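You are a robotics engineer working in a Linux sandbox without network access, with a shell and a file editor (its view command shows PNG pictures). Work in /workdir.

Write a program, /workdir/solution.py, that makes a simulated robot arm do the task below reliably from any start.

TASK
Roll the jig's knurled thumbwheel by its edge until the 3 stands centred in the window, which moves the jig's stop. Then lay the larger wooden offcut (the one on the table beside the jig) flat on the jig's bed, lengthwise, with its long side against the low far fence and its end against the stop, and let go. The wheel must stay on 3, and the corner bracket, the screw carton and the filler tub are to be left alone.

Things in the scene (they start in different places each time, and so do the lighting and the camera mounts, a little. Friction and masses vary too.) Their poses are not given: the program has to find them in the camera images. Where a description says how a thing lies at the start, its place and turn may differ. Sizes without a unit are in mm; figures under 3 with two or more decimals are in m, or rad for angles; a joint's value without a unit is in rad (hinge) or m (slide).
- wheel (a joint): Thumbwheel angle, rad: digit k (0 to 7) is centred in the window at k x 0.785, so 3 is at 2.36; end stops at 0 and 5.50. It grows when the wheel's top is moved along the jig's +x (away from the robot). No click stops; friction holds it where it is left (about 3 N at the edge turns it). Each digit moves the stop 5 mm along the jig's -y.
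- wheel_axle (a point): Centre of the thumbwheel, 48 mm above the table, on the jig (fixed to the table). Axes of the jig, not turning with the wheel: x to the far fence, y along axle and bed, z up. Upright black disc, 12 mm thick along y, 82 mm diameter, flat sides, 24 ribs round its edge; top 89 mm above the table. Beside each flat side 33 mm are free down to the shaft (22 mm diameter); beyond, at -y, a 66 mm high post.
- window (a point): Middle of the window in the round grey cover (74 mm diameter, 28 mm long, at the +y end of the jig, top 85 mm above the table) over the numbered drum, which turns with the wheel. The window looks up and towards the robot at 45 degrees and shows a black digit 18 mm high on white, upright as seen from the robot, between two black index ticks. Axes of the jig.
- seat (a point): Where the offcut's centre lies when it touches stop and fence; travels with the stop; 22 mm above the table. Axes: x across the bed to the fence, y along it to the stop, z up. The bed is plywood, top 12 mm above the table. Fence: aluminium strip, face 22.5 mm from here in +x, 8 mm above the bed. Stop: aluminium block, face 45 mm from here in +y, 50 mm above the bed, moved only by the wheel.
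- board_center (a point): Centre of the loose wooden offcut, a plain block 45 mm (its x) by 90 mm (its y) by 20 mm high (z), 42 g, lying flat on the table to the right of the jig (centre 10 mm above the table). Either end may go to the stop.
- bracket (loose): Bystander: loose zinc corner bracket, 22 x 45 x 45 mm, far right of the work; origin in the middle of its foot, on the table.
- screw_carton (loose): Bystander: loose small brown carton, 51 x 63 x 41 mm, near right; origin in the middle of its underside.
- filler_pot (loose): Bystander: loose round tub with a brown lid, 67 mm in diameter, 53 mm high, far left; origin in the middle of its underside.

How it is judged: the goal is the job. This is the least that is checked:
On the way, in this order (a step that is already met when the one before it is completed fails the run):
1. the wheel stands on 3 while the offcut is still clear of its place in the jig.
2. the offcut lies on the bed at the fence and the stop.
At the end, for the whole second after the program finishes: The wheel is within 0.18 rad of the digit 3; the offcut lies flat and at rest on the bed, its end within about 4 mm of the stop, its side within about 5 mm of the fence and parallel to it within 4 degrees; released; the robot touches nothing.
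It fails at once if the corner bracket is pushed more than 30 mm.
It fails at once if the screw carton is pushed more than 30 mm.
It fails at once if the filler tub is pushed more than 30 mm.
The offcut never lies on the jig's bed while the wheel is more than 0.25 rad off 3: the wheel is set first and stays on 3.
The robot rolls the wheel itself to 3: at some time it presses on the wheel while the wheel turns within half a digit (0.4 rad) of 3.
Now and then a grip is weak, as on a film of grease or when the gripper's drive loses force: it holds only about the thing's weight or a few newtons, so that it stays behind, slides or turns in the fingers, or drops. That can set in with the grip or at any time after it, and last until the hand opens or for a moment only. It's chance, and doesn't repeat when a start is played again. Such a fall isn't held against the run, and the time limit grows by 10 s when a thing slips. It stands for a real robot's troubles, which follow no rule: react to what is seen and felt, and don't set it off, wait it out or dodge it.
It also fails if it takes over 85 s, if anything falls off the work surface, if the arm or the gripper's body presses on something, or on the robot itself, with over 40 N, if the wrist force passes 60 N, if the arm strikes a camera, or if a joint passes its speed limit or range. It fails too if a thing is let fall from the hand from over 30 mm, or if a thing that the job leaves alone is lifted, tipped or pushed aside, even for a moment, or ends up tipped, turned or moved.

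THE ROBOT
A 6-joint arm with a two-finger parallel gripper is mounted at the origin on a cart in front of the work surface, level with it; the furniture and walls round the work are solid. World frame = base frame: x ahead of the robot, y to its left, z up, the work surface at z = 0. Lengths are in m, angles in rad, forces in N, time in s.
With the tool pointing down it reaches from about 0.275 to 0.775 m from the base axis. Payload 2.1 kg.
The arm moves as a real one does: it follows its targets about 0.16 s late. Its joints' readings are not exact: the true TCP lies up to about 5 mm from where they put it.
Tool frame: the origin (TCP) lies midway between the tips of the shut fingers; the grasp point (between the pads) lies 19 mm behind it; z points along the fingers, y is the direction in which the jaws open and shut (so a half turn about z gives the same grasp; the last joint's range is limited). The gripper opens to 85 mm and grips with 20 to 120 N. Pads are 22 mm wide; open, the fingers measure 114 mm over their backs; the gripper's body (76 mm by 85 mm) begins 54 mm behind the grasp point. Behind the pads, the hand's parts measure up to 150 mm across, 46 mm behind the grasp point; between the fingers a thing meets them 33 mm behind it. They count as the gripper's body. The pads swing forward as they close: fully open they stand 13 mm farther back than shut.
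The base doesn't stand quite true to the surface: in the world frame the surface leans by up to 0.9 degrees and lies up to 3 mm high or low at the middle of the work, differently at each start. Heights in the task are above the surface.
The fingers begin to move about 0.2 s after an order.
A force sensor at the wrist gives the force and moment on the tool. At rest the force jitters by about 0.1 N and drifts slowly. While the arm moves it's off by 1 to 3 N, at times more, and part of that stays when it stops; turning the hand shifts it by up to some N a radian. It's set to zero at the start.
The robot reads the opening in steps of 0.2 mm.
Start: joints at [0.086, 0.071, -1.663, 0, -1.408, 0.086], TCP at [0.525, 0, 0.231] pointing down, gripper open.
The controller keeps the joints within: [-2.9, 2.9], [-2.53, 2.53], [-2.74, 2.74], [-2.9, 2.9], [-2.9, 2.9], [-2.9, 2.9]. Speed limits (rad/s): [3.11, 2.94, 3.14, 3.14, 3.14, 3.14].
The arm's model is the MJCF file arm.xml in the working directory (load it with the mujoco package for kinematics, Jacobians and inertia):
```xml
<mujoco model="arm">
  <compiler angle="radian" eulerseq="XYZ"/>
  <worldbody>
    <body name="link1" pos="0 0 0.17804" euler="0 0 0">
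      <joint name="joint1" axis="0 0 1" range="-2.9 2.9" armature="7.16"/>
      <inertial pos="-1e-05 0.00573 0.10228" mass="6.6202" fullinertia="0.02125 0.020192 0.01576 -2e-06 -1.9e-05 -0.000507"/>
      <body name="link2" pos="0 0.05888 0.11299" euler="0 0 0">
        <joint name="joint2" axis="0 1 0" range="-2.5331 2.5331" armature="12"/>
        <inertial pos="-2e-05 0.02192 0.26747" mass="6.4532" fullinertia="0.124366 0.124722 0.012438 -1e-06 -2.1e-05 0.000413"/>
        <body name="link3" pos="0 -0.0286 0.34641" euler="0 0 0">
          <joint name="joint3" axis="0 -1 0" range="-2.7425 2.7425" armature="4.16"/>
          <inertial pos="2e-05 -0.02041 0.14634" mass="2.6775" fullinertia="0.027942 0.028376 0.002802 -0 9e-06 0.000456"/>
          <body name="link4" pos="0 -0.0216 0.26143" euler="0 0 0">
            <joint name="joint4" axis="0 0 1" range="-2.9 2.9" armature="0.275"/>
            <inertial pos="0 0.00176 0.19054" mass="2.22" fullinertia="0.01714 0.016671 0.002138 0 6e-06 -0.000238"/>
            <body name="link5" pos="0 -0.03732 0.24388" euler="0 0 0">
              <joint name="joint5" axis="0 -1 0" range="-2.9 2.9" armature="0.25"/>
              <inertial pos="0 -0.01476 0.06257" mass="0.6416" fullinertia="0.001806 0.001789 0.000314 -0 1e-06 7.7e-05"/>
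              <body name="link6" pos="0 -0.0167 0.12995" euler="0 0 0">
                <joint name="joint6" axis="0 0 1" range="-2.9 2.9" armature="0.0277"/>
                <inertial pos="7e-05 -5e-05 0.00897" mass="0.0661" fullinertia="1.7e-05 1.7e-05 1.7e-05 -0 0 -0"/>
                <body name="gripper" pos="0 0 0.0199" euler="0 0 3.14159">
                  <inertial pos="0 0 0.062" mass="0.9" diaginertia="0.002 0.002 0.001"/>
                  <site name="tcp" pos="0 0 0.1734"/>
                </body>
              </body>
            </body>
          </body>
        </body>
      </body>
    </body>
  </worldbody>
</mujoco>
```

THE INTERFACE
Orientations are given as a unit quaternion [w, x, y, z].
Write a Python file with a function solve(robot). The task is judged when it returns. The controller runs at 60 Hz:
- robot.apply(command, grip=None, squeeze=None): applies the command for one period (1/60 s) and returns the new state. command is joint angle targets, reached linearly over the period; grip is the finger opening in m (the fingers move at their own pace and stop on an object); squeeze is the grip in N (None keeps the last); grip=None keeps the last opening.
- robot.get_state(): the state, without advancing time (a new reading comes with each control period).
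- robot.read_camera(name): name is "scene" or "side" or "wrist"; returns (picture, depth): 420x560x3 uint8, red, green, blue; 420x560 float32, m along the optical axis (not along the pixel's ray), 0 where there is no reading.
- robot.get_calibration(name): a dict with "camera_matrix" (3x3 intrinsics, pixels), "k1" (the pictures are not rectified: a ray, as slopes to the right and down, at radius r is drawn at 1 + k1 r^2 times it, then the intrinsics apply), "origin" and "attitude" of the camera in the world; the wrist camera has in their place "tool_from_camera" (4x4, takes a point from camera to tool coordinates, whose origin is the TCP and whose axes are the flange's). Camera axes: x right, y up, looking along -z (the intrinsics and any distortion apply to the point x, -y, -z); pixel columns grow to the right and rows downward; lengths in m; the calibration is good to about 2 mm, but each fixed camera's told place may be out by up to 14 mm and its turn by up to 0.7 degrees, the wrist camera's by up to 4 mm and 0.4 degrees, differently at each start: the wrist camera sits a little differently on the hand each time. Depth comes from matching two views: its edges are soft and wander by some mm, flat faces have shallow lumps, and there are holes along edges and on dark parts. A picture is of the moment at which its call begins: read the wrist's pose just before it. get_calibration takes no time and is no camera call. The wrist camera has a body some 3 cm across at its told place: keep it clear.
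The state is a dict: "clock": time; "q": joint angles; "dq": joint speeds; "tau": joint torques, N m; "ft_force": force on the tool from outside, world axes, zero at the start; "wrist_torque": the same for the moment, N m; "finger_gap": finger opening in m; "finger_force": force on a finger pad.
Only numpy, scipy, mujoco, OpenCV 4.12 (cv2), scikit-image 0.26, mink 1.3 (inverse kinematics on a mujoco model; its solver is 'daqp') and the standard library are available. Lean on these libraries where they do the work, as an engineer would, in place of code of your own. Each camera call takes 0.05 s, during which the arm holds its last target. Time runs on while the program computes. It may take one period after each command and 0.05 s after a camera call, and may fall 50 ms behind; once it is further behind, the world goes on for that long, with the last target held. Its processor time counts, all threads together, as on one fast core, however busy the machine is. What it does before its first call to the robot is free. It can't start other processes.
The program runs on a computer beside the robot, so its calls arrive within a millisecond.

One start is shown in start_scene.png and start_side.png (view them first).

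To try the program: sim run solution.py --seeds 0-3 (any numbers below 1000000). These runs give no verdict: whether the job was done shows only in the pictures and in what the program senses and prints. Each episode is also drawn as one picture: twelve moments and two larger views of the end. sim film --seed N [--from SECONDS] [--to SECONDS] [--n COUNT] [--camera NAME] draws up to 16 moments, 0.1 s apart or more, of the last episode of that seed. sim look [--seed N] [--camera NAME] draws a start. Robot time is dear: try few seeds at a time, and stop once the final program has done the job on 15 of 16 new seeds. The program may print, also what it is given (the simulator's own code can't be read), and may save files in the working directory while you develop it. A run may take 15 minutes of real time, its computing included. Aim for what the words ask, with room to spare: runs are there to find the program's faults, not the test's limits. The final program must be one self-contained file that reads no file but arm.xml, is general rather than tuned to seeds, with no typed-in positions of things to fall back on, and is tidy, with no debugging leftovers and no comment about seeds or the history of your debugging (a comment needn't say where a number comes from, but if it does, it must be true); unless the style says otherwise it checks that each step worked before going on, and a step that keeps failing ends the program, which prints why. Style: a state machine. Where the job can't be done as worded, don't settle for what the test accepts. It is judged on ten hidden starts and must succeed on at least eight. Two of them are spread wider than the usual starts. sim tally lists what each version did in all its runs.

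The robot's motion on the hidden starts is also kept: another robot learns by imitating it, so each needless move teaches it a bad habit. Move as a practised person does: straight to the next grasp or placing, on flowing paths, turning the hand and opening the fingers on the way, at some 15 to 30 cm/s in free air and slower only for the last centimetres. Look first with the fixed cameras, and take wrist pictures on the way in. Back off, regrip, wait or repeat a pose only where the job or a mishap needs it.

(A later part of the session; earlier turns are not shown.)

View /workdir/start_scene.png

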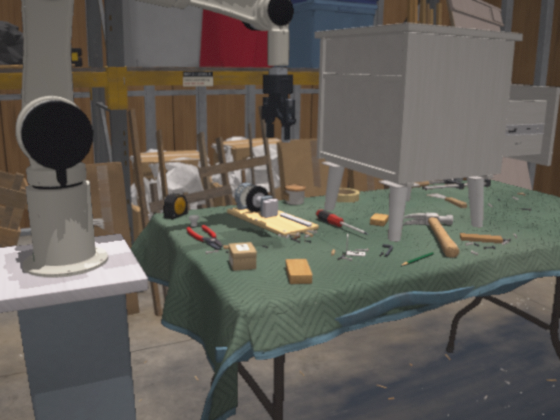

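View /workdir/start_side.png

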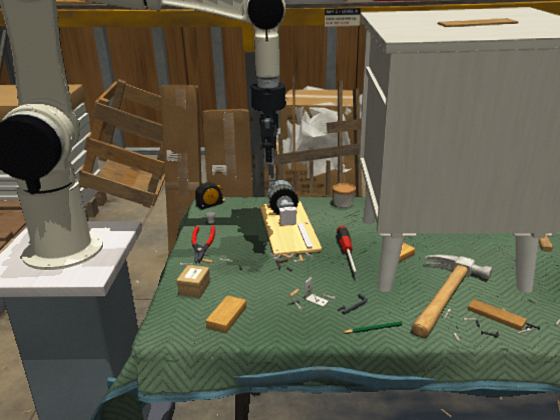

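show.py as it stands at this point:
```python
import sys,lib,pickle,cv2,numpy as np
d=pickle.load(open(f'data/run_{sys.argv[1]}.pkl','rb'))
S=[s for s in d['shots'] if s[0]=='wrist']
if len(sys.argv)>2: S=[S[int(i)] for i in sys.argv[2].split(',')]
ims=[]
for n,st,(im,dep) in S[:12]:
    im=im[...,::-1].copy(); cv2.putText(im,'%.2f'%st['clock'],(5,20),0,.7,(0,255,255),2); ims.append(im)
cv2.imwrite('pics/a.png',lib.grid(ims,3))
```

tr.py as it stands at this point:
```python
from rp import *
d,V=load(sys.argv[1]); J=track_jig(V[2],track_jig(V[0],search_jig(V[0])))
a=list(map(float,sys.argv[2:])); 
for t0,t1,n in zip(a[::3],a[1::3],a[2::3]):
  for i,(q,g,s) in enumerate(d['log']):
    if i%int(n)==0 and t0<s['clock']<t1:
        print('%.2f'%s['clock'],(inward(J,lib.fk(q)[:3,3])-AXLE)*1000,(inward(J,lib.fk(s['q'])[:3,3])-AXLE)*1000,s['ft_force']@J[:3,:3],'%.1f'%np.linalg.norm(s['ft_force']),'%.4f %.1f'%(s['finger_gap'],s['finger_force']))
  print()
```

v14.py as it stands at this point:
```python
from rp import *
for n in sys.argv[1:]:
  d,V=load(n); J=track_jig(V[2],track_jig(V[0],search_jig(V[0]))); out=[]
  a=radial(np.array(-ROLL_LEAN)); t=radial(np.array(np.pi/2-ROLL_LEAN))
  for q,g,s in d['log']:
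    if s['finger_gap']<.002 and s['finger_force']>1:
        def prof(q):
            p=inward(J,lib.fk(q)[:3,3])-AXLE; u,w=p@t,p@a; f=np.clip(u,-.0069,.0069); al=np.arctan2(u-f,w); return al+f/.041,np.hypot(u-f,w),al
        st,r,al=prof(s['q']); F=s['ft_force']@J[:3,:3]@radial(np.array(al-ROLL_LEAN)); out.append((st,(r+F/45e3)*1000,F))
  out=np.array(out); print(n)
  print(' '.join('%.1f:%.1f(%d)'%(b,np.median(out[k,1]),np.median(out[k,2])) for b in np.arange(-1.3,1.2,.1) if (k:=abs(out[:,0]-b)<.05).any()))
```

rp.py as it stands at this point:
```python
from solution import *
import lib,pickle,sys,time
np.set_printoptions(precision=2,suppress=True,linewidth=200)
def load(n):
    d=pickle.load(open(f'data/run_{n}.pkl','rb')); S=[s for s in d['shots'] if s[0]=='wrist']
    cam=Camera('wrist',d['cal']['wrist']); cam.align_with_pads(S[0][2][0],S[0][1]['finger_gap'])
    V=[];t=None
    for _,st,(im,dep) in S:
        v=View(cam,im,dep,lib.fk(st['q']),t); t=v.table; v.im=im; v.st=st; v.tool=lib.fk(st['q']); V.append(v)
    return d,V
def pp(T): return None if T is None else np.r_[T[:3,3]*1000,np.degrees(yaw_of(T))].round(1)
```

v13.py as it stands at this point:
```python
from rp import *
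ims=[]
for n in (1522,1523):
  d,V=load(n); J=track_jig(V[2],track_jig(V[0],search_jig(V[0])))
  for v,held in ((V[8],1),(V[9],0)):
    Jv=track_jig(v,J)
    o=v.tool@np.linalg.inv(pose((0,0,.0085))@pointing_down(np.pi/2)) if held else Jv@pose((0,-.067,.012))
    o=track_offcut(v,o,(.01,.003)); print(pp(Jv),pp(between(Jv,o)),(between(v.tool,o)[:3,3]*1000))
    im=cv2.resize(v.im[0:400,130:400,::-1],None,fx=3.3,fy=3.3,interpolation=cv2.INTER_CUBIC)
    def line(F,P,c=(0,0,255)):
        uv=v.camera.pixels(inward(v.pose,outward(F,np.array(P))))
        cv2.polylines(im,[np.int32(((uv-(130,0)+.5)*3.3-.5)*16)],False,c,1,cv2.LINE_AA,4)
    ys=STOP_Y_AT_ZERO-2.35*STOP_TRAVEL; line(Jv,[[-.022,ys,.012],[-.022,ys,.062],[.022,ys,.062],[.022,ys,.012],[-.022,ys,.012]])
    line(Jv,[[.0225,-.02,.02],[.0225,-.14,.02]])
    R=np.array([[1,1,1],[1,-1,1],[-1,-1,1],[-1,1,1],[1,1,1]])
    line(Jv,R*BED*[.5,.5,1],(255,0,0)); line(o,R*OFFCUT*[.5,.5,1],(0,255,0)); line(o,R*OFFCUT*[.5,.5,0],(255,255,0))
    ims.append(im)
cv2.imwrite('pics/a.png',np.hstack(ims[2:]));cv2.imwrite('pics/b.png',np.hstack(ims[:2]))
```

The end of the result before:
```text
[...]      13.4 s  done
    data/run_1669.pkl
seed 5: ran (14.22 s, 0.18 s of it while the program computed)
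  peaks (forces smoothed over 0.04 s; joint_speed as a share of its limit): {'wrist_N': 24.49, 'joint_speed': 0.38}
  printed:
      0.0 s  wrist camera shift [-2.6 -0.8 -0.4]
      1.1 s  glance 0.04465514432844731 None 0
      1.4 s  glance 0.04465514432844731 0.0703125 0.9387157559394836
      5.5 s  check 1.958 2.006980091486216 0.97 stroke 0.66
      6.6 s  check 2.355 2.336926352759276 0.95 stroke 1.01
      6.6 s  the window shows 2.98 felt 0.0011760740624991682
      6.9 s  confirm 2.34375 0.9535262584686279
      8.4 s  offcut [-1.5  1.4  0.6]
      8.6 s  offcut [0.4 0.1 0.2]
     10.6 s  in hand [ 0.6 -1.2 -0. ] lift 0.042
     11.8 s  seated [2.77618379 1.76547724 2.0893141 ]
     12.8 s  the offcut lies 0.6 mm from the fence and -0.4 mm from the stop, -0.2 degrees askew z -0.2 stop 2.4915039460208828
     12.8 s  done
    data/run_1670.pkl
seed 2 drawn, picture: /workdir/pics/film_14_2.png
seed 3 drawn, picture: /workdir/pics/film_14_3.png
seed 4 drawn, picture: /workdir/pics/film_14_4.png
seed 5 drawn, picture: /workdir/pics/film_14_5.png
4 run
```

```bash
cd /workdir; python show.py 1669; python tr.py 1669 8.6 9.9 6 11.0 12.9 3; python v14.py 1668 1667 1669 1670
```

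View /workdir/pics/a.png

View /workdir/pics/film_14_4.png

```text
8.66 [ -89.26 -485.29  -22.87] [ -87.12 -485.34    5.16] [0.42 0.24 0.03] 0.5 0.0621 0.0
8.76 [ -89.18 -485.26  -33.63] [ -87.91 -485.53  -12.89] [ 0.03  0.87 -0.67] 1.1 0.0621 0.0
8.86 [ -89.14 -485.25  -39.22] [ -88.17 -485.51  -26.19] [-0.22  0.44 -0.28] 0.6 0.0621 0.0
8.96 [ -89.14 -485.25  -39.81] [ -88.58 -485.38  -34.68] [ 0.4   0.68 -0.29] 0.8 0.0621 0.0
9.06 [ -89.14 -485.25  -39.81] [ -88.77 -485.32  -38.02] [-0.16  0.41 -0.  ] 0.4 0.0621 0.0
9.16 [ -89.14 -485.25  -39.81] [ -88.44 -485.39  -38.51] [-0.07  0.43  0.12] 0.5 0.0538 0.0
9.26 [ -89.14 -485.25  -39.81] [ -88.1  -485.45  -38.32] [-2.92  0.89 15.17] 15.5 0.0436 48.6
9.36 [ -89.15 -485.23  -37.86] [ -88.08 -485.45  -38.31] [-1.81  0.99 15.14] 15.3 0.0436 48.9
9.46 [ -89.06 -484.51  -29.15] [ -88.4  -485.4   -37.89] [ 0.31  0.12 -0.41] 0.5 0.0434 50.8
9.56 [ -88.21 -480.25  -14.06] [ -90.5  -484.84  -33.43] [-0.11 -0.09 -1.2 ] 1.2 0.0434 50.8
9.66 [ -85.45 -467.48    4.39] [ -89.89 -482.07  -21.09] [-0.18 -0.49 -0.76] 0.9 0.0434 50.8
9.76 [ -80.82 -446.7    19.14] [ -86.87 -473.2    -3.8 ] [-0.64 -0.81 -0.13] 1.0 0.0434 50.8
9.86 [ -75.5  -423.09   28.56] [ -82.07 -456.36   12.77] [-0.7  -0.76  0.55] 1.2 0.0434 50.8

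11.06 [  -9.23 -145.09   12.65] [ -14.02 -161.04   28.29] [ 0.05  2.6  -0.07] 2.6 0.0434 50.8
11.11 [  -7.19 -141.97    4.16] [ -12.53 -154.14   24.05] [-0.21  1.14 -0.09] 1.2 0.0434 50.8
11.16 [  -5.44 -139.41   -3.24] [ -10.72 -149.08   18.88] [-0.07  0.71  0.37] 0.8 0.0434 50.8
11.21 [  -4.12 -137.31   -9.53] [  -8.75 -145.19   12.55] [-0.24  0.58 -0.16] 0.6 0.0434 50.8
11.26 [  -3.12 -135.66  -14.68] [  -7.01 -142.15    5.5 ] [ 0.09  0.95 -0.27] 1.0 0.0434 50.8
11.31 [  -2.33 -134.46  -18.64] [  -5.63 -139.77   -1.52] [-0.06  0.57 -0.82] 1.0 0.0434 50.8
11.36 [  -1.79 -133.66  -21.39] [  -4.54 -137.88   -7.89] [-0.38  0.63 -1.02] 1.3 0.0434 50.8
11.41 [  -1.49 -133.24  -22.86] [  -3.67 -136.39  -13.23] [ 0.02  0.93 -1.3 ] 1.6 0.0434 50.8
11.46 [  -1.39 -133.14  -23.03] [  -2.99 -135.29  -17.32] [ 0.33  0.86 -0.98] 1.3 0.0434 50.8
11.51 [  -1.14 -132.89  -23.28] [  -2.49 -134.57  -20.02] [ 0.33 -0.17 -0.94] 1.0 0.0434 50.8
11.56 [  -0.89 -133.63  -23.53] [  -2.4  -134.49  -21.52] [-0.5  -5.67 -0.1 ] 5.7 0.0434 50.9
11.61 [  -0.64 -133.67  -23.78] [  -2.08 -134.45  -22.22] [-0.77 -7.68  0.27] 7.7 0.0434 50.9
11.66 [  -0.39 -133.74  -24.03] [  -1.84 -134.46  -22.57] [-0.97 -7.87  0.27] 7.9 0.0434 50.9
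11.71 [  -0.14 -133.8   -24.28] [  -1.53 -134.47  -22.75] [-1.16 -7.46  0.11] 7.5 0.0434 50.9
11.76 [   0.11 -133.85  -24.53] [  -1.19 -134.47  -22.93] [-1.28 -7.12  0.06] 7.2 0.0434 50.9
11.81 [   0.36 -133.91  -24.78] [  -0.86 -134.47  -23.13] [-1.05 -6.93  0.28] 7.0 0.0434 50.9
11.86 [   0.61 -133.96  -25.03] [  -0.67 -134.51  -23.36] [-3.72 -5.23  0.8 ] 6.5 0.0434 51.0
11.91 [  -0.12 -133.99  -25.28] [  -0.66 -134.51  -23.69] [-4.8  -4.52  0.92] 6.7 0.0434 51.0
11.96 [  -0.14 -134.02  -25.53] [  -0.65 -134.51  -24.01] [-4.54 -4.59  0.82] 6.5 0.0434 51.0
12.01 [  -0.16 -134.05  -25.78] [  -0.65 -134.5   -24.15] [-5.29 -5.11  0.82] 7.4 0.0434 51.0
12.06 [  -0.19 -134.08  -26.03] [  -0.63 -134.48  -24.17] [-6.17 -5.61  0.93] 8.4 0.0434 51.1
12.11 [  -0.22 -134.12  -26.28] [  -0.61 -134.5   -24.24] [-6.19 -5.68  1.18] 8.5 0.0434 51.1
12.16 [  -0.26 -134.16  -26.53] [  -0.62 -134.47  -24.44] [-6.06 -5.36  1.16] 8.2 0.0434 51.1
12.21 [  -0.29 -134.19  -26.78] [  -0.62 -134.5   -24.68] [-6.02 -5.17  0.97] 8.0 0.0434 51.1
12.26 [  -0.32 -134.23  -27.03] [  -0.64 -134.5   -24.94] [-5.71 -4.71  0.95] 7.5 0.0434 51.1
12.31 [  -0.35 -134.26  -27.28] [  -0.64 -134.49  -25.18] [-5.61 -4.94  0.87] 7.5 0.0434 51.1
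12.36 [  -0.38 -134.29  -27.53] [  -0.64 -134.5   -25.42] [-5.44 -4.73  1.04] 7.3 0.0434 51.1
12.41 [  -0.41 -134.32  -27.78] [  -0.64 -134.51  -25.6 ] [-6.31 -5.12  5.61] 9.9 0.0434 51.5
12.46 [  -0.42 -134.33  -26.97] [  -0.64 -134.51  -25.61] [-6.9  -5.33  7.02] 11.2 0.0434 51.7
12.51 [  -0.42 -134.33  -26.97] [  -0.65 -134.51  -25.62] [-6.83 -5.34  7.05] 11.2 0.0434 51.7
12.56 [  -0.42 -134.33  -26.97] [  -0.65 -134.5   -25.63] [-6.97 -5.32  6.94] 11.2 0.0434 51.7
12.61 [  -0.42 -134.33  -26.97] [  -0.65 -134.51  -25.62] [-6.95 -5.31  6.98] 11.2 0.0434 51.7
12.66 [  -0.42 -134.33  -26.97] [  -0.34 -134.21  -25.64] [0.39 1.02 0.49] 1.2 0.0471 0.0
12.71 [  -0.42 -134.33  -26.97] [   0.33 -133.7   -25.66] [0.27 0.85 0.61] 1.1 0.0541 0.0
12.76 [  -0.44 -134.34  -25.8 ] [   0.33 -133.7   -25.68] [0.13 0.6  0.56] 0.8 0.0610 0.0
12.81 [  -0.46 -134.35  -22.89] [   0.31 -133.72  -25.69] [0.08 0.42 0.32] 0.5 0.0619 0.0
12.86 [  -0.51 -134.38  -18.22] [   0.02 -133.88  -25.6 ] [ 0.1   0.66 -0.23] 0.7 0.0621 0.0

1668
-0.8:38.0(13) -0.7:37.9(16) -0.6:37.9(15) -0.5:38.0(13) -0.4:38.4(11) -0.3:38.9(18) -0.2:39.7(24) -0.1:40.3(20) 0.0:40.6(16) 0.1:40.5(11) 0.2:40.2(7) 0.3:39.6(6) 0.4:39.1(5) 0.5:38.6(5) 0.6:38.2(5) 0.7:37.8(6)
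1667
-1.2:40.5(6) -1.1:40.5(9) -1.0:40.4(13) -0.9:40.4(17) -0.8:40.4(22) -0.7:40.4(24) -0.6:40.5(19) -0.5:40.7(11) -0.4:40.8(5) -0.3:40.8(6) -0.2:40.8(6) -0.1:41.2(18) 0.0:41.6(18) 0.1:41.7(13) 0.2:41.4(8) 0.3:41.0(6) 0.4:40.6(6) 0.5:40.2(6) 0.6:39.8(5) 0.7:39.6(4) 0.8:39.3(4) 0.9:39.1(5) 1.0:39.5(8)
1669
-0.8:38.7(10) -0.7:38.6(15) -0.6:38.8(19) -0.5:39.2(22) -0.4:39.7(20) -0.3:40.3(15) -0.2:41.0(20) -0.1:41.8(22) 0.0:42.0(17) 0.1:41.9(12) 0.2:41.6(8) 0.3:41.0(6) 0.4:40.4(5) 0.5:39.9(5) 0.6:39.5(5) 0.7:39.1(6)
1670
-1.2:41.7(7) -1.1:41.6(9) -1.0:41.5(13) -0.9:41.4(17) -0.8:41.4(21) -0.7:41.5(23) -0.6:41.7(19) -0.5:41.8(13) -0.4:42.0(5) -0.3:42.0(5) -0.2:42.0(6) -0.1:42.3(13) 0.0:42.6(16) 0.1:42.7(12) 0.2:42.4(8) 0.3:42.0(6) 0.4:41.5(6) 0.5:41.1(5) 0.6:40.8(5) 0.7:40.4(4) 0.8:40.0(4) 0.9:39.8(4) 1.0:40.0(7)
```

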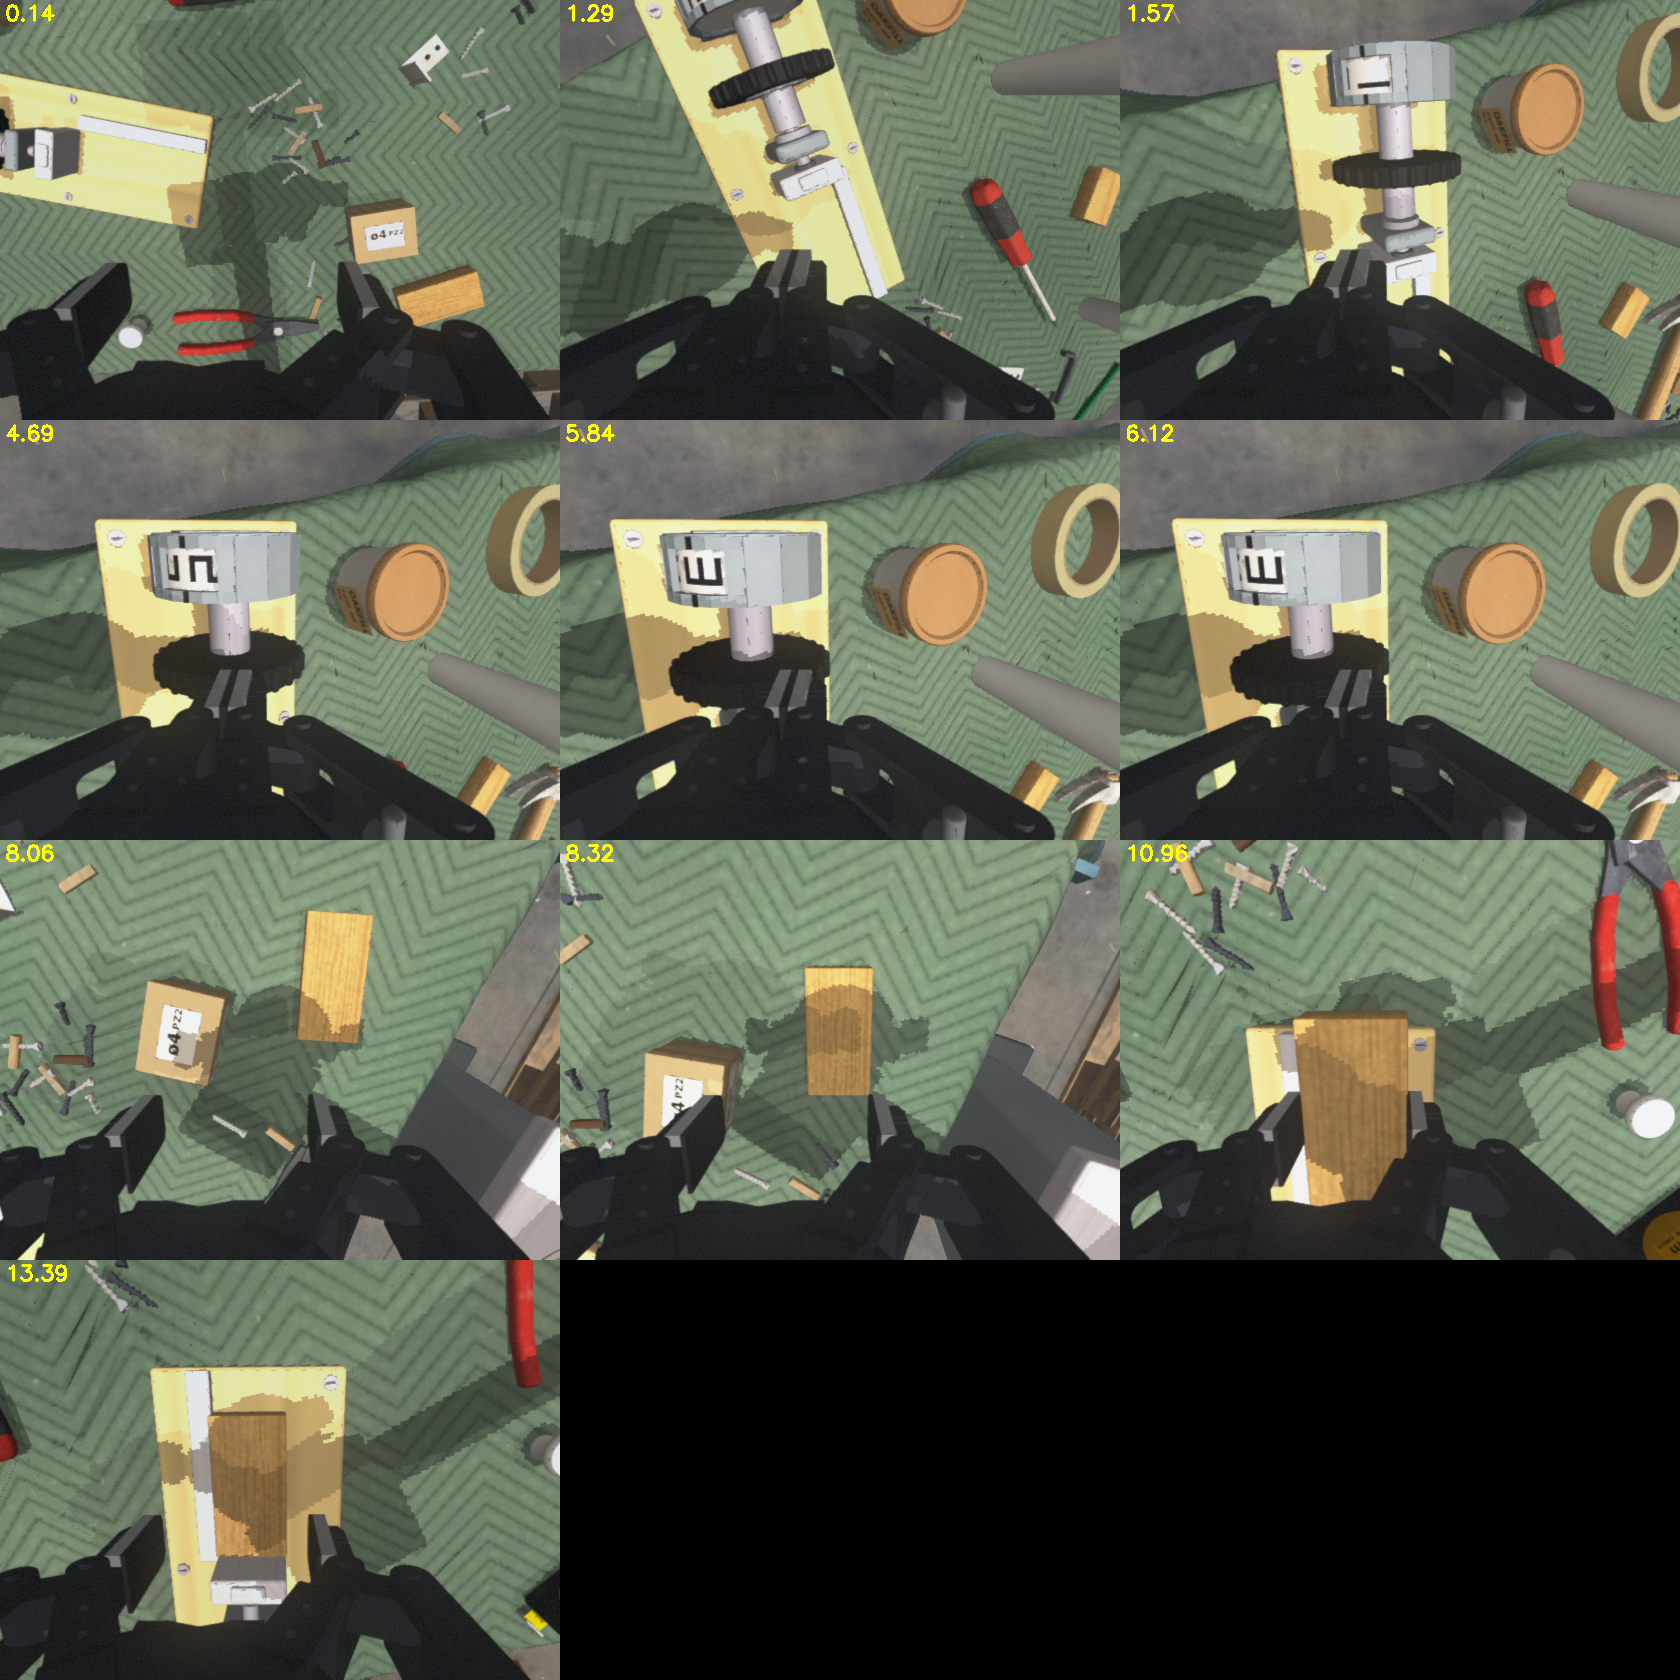

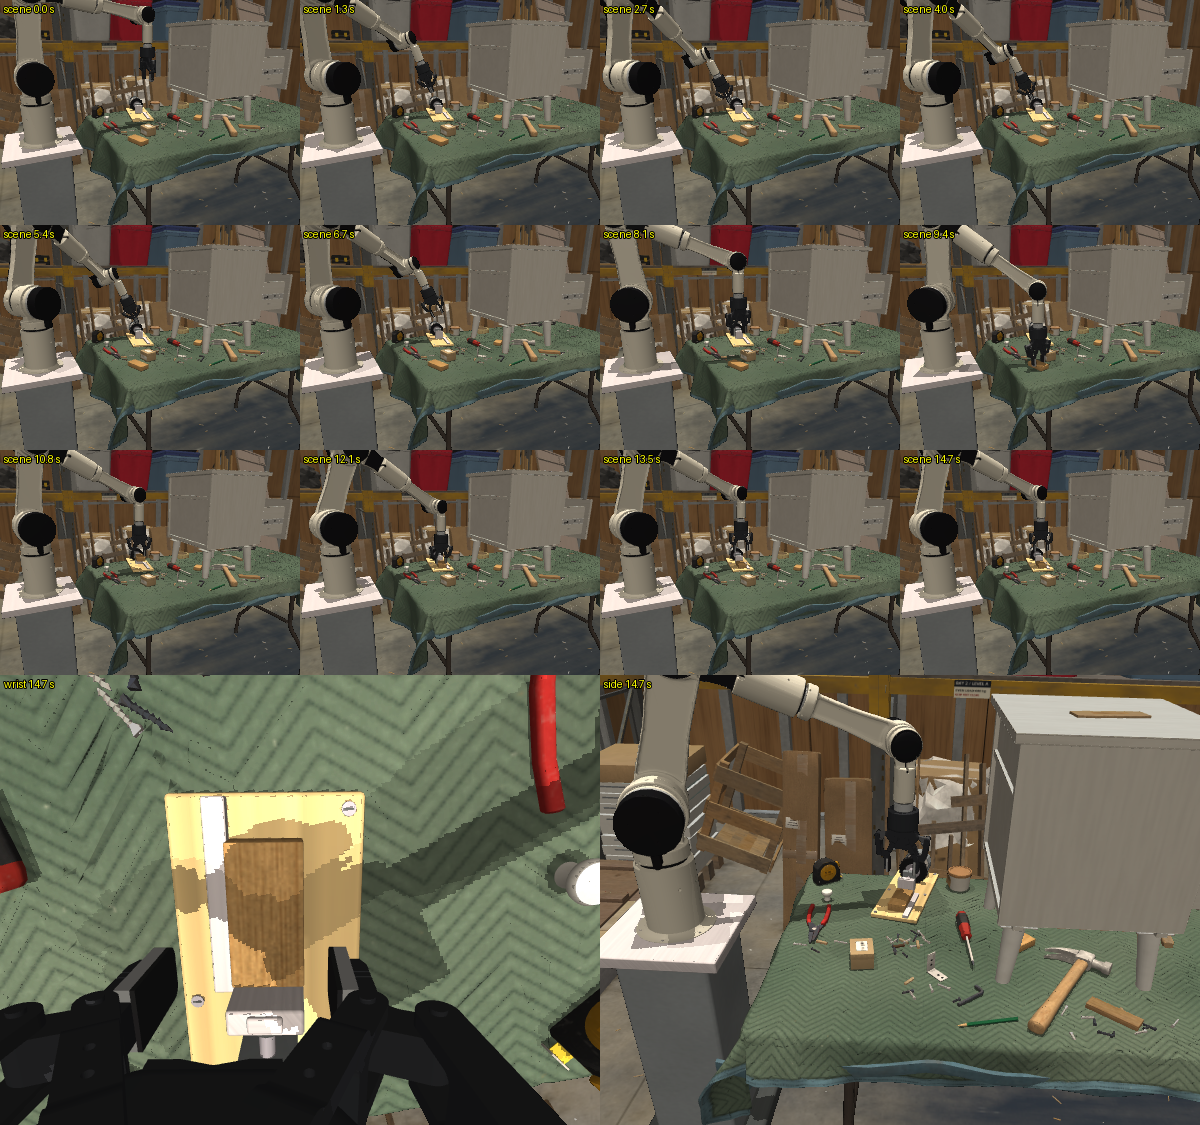

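```bash
cd /workdir; cat > v15.py <<'E'
from rp import *
d,V=load(1669)
for name,v in (('closed',V[2]),('open62',V[7])):
    dep=v.depth.copy(); sm=cv2.dilate(dep,np.ones((7,7)))-cv2.erode(dep,np.ones((7,7)))
    ok=((sm<.008)&(dep>0)&(dep<.16))[::2,::2].ravel()
    P=outward(v.camera.mount,v.camera.rays*dep[::2,::2].reshape(-1,1))[ok]*1000
    print(name,[(z,round(np.percentile(abs(P[k,1]),99.5))) for z in range(0,-100,-8) if (k:=abs(P[:,2]-z)<4).sum()>3])
class R:
    def get_state(s): return dict(q=np.array([0.086,0.071,-1.663,0,-1.408,0.086]),ft_force=np.zeros(3),clock=0)
    def get_calibration(s,n): return d['cal']['wrist']
    def apply(s,q,g,sq): s.Q.append(q); return dict(q=q,ft_force=np.zeros(3),clock=0)
for x in (.45,.48,.52,.66):
  for y in (-.02,.24):
    for yaw in (-25,25):
        r=R(); r.Q=[]; j=Job(r); j.jig=planar(x,y,np.radians(yaw)); g,n=j.rim_pose(-1.3,0)
        j.arm.glide(lambda s:Path(s,[g[:3,3]+.03*n],g,(0,.9))); e=np.linalg.norm(j.arm.tool[:3,3]-g[:3,3])
        for s in np.linspace(-1.3,1.13,150): j.arm.step(j.rim_pose(s,0)[0])
        Q=np.array(r.Q); print(x,y,yaw,round(e*1000,2),Q.min(0),Q.max(0),(abs(np.diff(Q,axis=0)).max(0)*60))
E
python v15.py; sed -i 's/for n in (1522,1523)/for n in (1668,1669)/; s/o=v.tool@np.linalg.inv(pose((0,0,.0085))@pointing_down(np.pi\/2)) if/o=v.tool@np.linalg.inv(pose((0,0,.0085))@pointing_down(np.pi\/2)) if/' v13.py; python v13.py
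```

View /workdir/pics/a.png

```text
closed [(-8, 9), (-16, 10), (-24, 12), (-32, 6), (-40, 13), (-48, 30), (-56, 37), (-64, 44), (-72, 48), (-80, 54), (-88, 60), (-96, 19)]
open62 [(-16, 35), (-24, 43), (-32, 42), (-40, 36), (-48, 52), (-56, 60), (-64, 59), (-72, 63), (-80, 64), (-88, 65), (-96, 24)]
0.45 -0.02 -25 0.0 [ 0.09 -0.32 -2.49 -0.54 -1.41 -0.51] [ 0.48  0.07 -1.66 -0.   -0.7   0.09] [0.65 0.72 1.29 0.85 1.02 0.99]
0.45 -0.02 25 0.0 [-0.02 -0.59 -2.62 -0.07 -1.41 -2.18] [ 0.15  0.07 -1.66  0.27 -0.71  0.09] [0.57 0.77 0.95 1.02 0.74 2.4 ]
0.45 0.24 -25 0.0 [ 0.09 -0.05 -2.12 -0.56 -1.41 -0.01] [ 0.96  0.21 -1.66 -0.   -0.9   0.18] [0.77 0.47 0.51 0.6  0.48 0.38]
0.45 0.24 25 0.0 [ 0.09 -0.4  -2.48 -0.32 -1.41 -1.13] [ 0.83  0.07 -1.66 -0.   -0.54  0.1 ] [0.59 0.58 0.85 0.44 0.76 1.55]
0.48 -0.02 -25 0.0 [ 0.09 -0.23 -2.42 -0.54 -1.41 -0.53] [ 0.44  0.07 -1.66 -0.   -0.67  0.09] [0.61 0.6  1.21 0.85 1.07 1.02]
0.48 -0.02 25 0.0 [-0.02 -0.47 -2.53 -0.07 -1.41 -2.2 ] [ 0.14  0.07 -1.66  0.29 -0.66  0.09] [0.54 0.68 0.9  1.06 0.77 2.4 ]
0.48 0.24 -25 0.0 [ 0.09 -0.01 -2.07 -0.56 -1.41 -0.06] [ 0.91  0.26 -1.66 -0.   -0.89  0.13] [0.74 0.48 0.47 0.61 0.5  0.34]
0.48 0.24 25 0.0 [ 0.09 -0.32 -2.41 -0.28 -1.41 -1.19] [ 0.77  0.07 -1.66 -0.   -0.52  0.1 ] [0.57 0.51 0.81 0.41 0.8  1.6 ]
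0.52 -0.02 -25 0.0 [ 0.09 -0.13 -2.31 -0.54 -1.41 -0.56] [ 0.4   0.07 -1.66 -0.   -0.65  0.09] [0.57 0.46 1.1  0.85 1.14 1.05]
0.52 -0.02 25 0.0 [-0.02 -0.35 -2.41 -0.07 -1.41 -2.23] [ 0.14  0.07 -1.66  0.31 -0.62  0.09] [0.5  0.58 0.84 1.11 0.81 2.4 ]
0.52 0.24 -25 0.0 [ 0.09  0.04 -2.   -0.56 -1.41 -0.12] [ 0.85  0.34 -1.66 -0.   -0.88  0.12] [0.71 0.5  0.4  0.61 0.52 0.29]
0.52 0.24 25 0.0 [ 0.09 -0.23 -2.32 -0.23 -1.41 -1.26] [ 0.7   0.09 -1.66 -0.   -0.5   0.1 ] [0.54 0.43 0.74 0.37 0.84 1.67]
0.66 -0.02 -25 0.0 [ 0.09  0.07 -1.95 -0.48 -1.41 -0.68] [ 0.3   0.42 -1.66 -0.   -0.65  0.09] [0.46 0.47 0.65 0.81 1.23 1.19]
0.66 -0.02 25 0.0 [-0.01 -0.04 -2.07 -0.07 -1.41 -2.24] [ 0.12  0.27 -1.66  0.32 -0.61  0.09] [0.39 0.42 0.59 1.17 0.9  2.4 ]
0.66 0.24 -25 0.0 [ 0.09  0.07 -1.74 -0.51 -1.41 -0.31] [ 0.69  0.65 -1.35 -0.   -0.89  0.12] [0.57 0.58 0.5  0.55 0.52 0.42]
0.66 0.24 25 0.0 [ 0.09  0.02 -2.02 -0.13 -1.41 -1.48] [ 0.53  0.41 -1.64 -0.   -0.53  0.1 ] [0.46 0.5  0.5  0.29 0.9  1.9 ]
[520.6  91.7   1.2 -10.9] [   5.7 -120.2   46.2  -10.5] [-1.69  0.83  9.54]
[521.2  91.9   1.4 -11.3] [ -0.5 -66.6  11.7  -0.1] [-2.14 -1.23 77.53]
Traceback (most recent call last):
ValueError: not enough values to unpack (expected 2, got 0)

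During handling of the above exception, another exception occurred:

Traceback (most recent call last):
  File "/workdir/v13.py", line 8, in <module>
    o=track_offcut(v,o,(.01,.003)); print(pp(Jv),pp(between(Jv,o)),(between(v.tool,o)[:3,3]*1000))
                                                    ~~~~~~~^^^^^^
  File "/workdir/solution.py", line 106, in between
    return np.linalg.solve(A, B)
           ~~~~~~~~~~~~~~~^^^^^^
numpy.linalg.LinAlgError: 0-dimensional array given. Array must be at least two-dimensional
```

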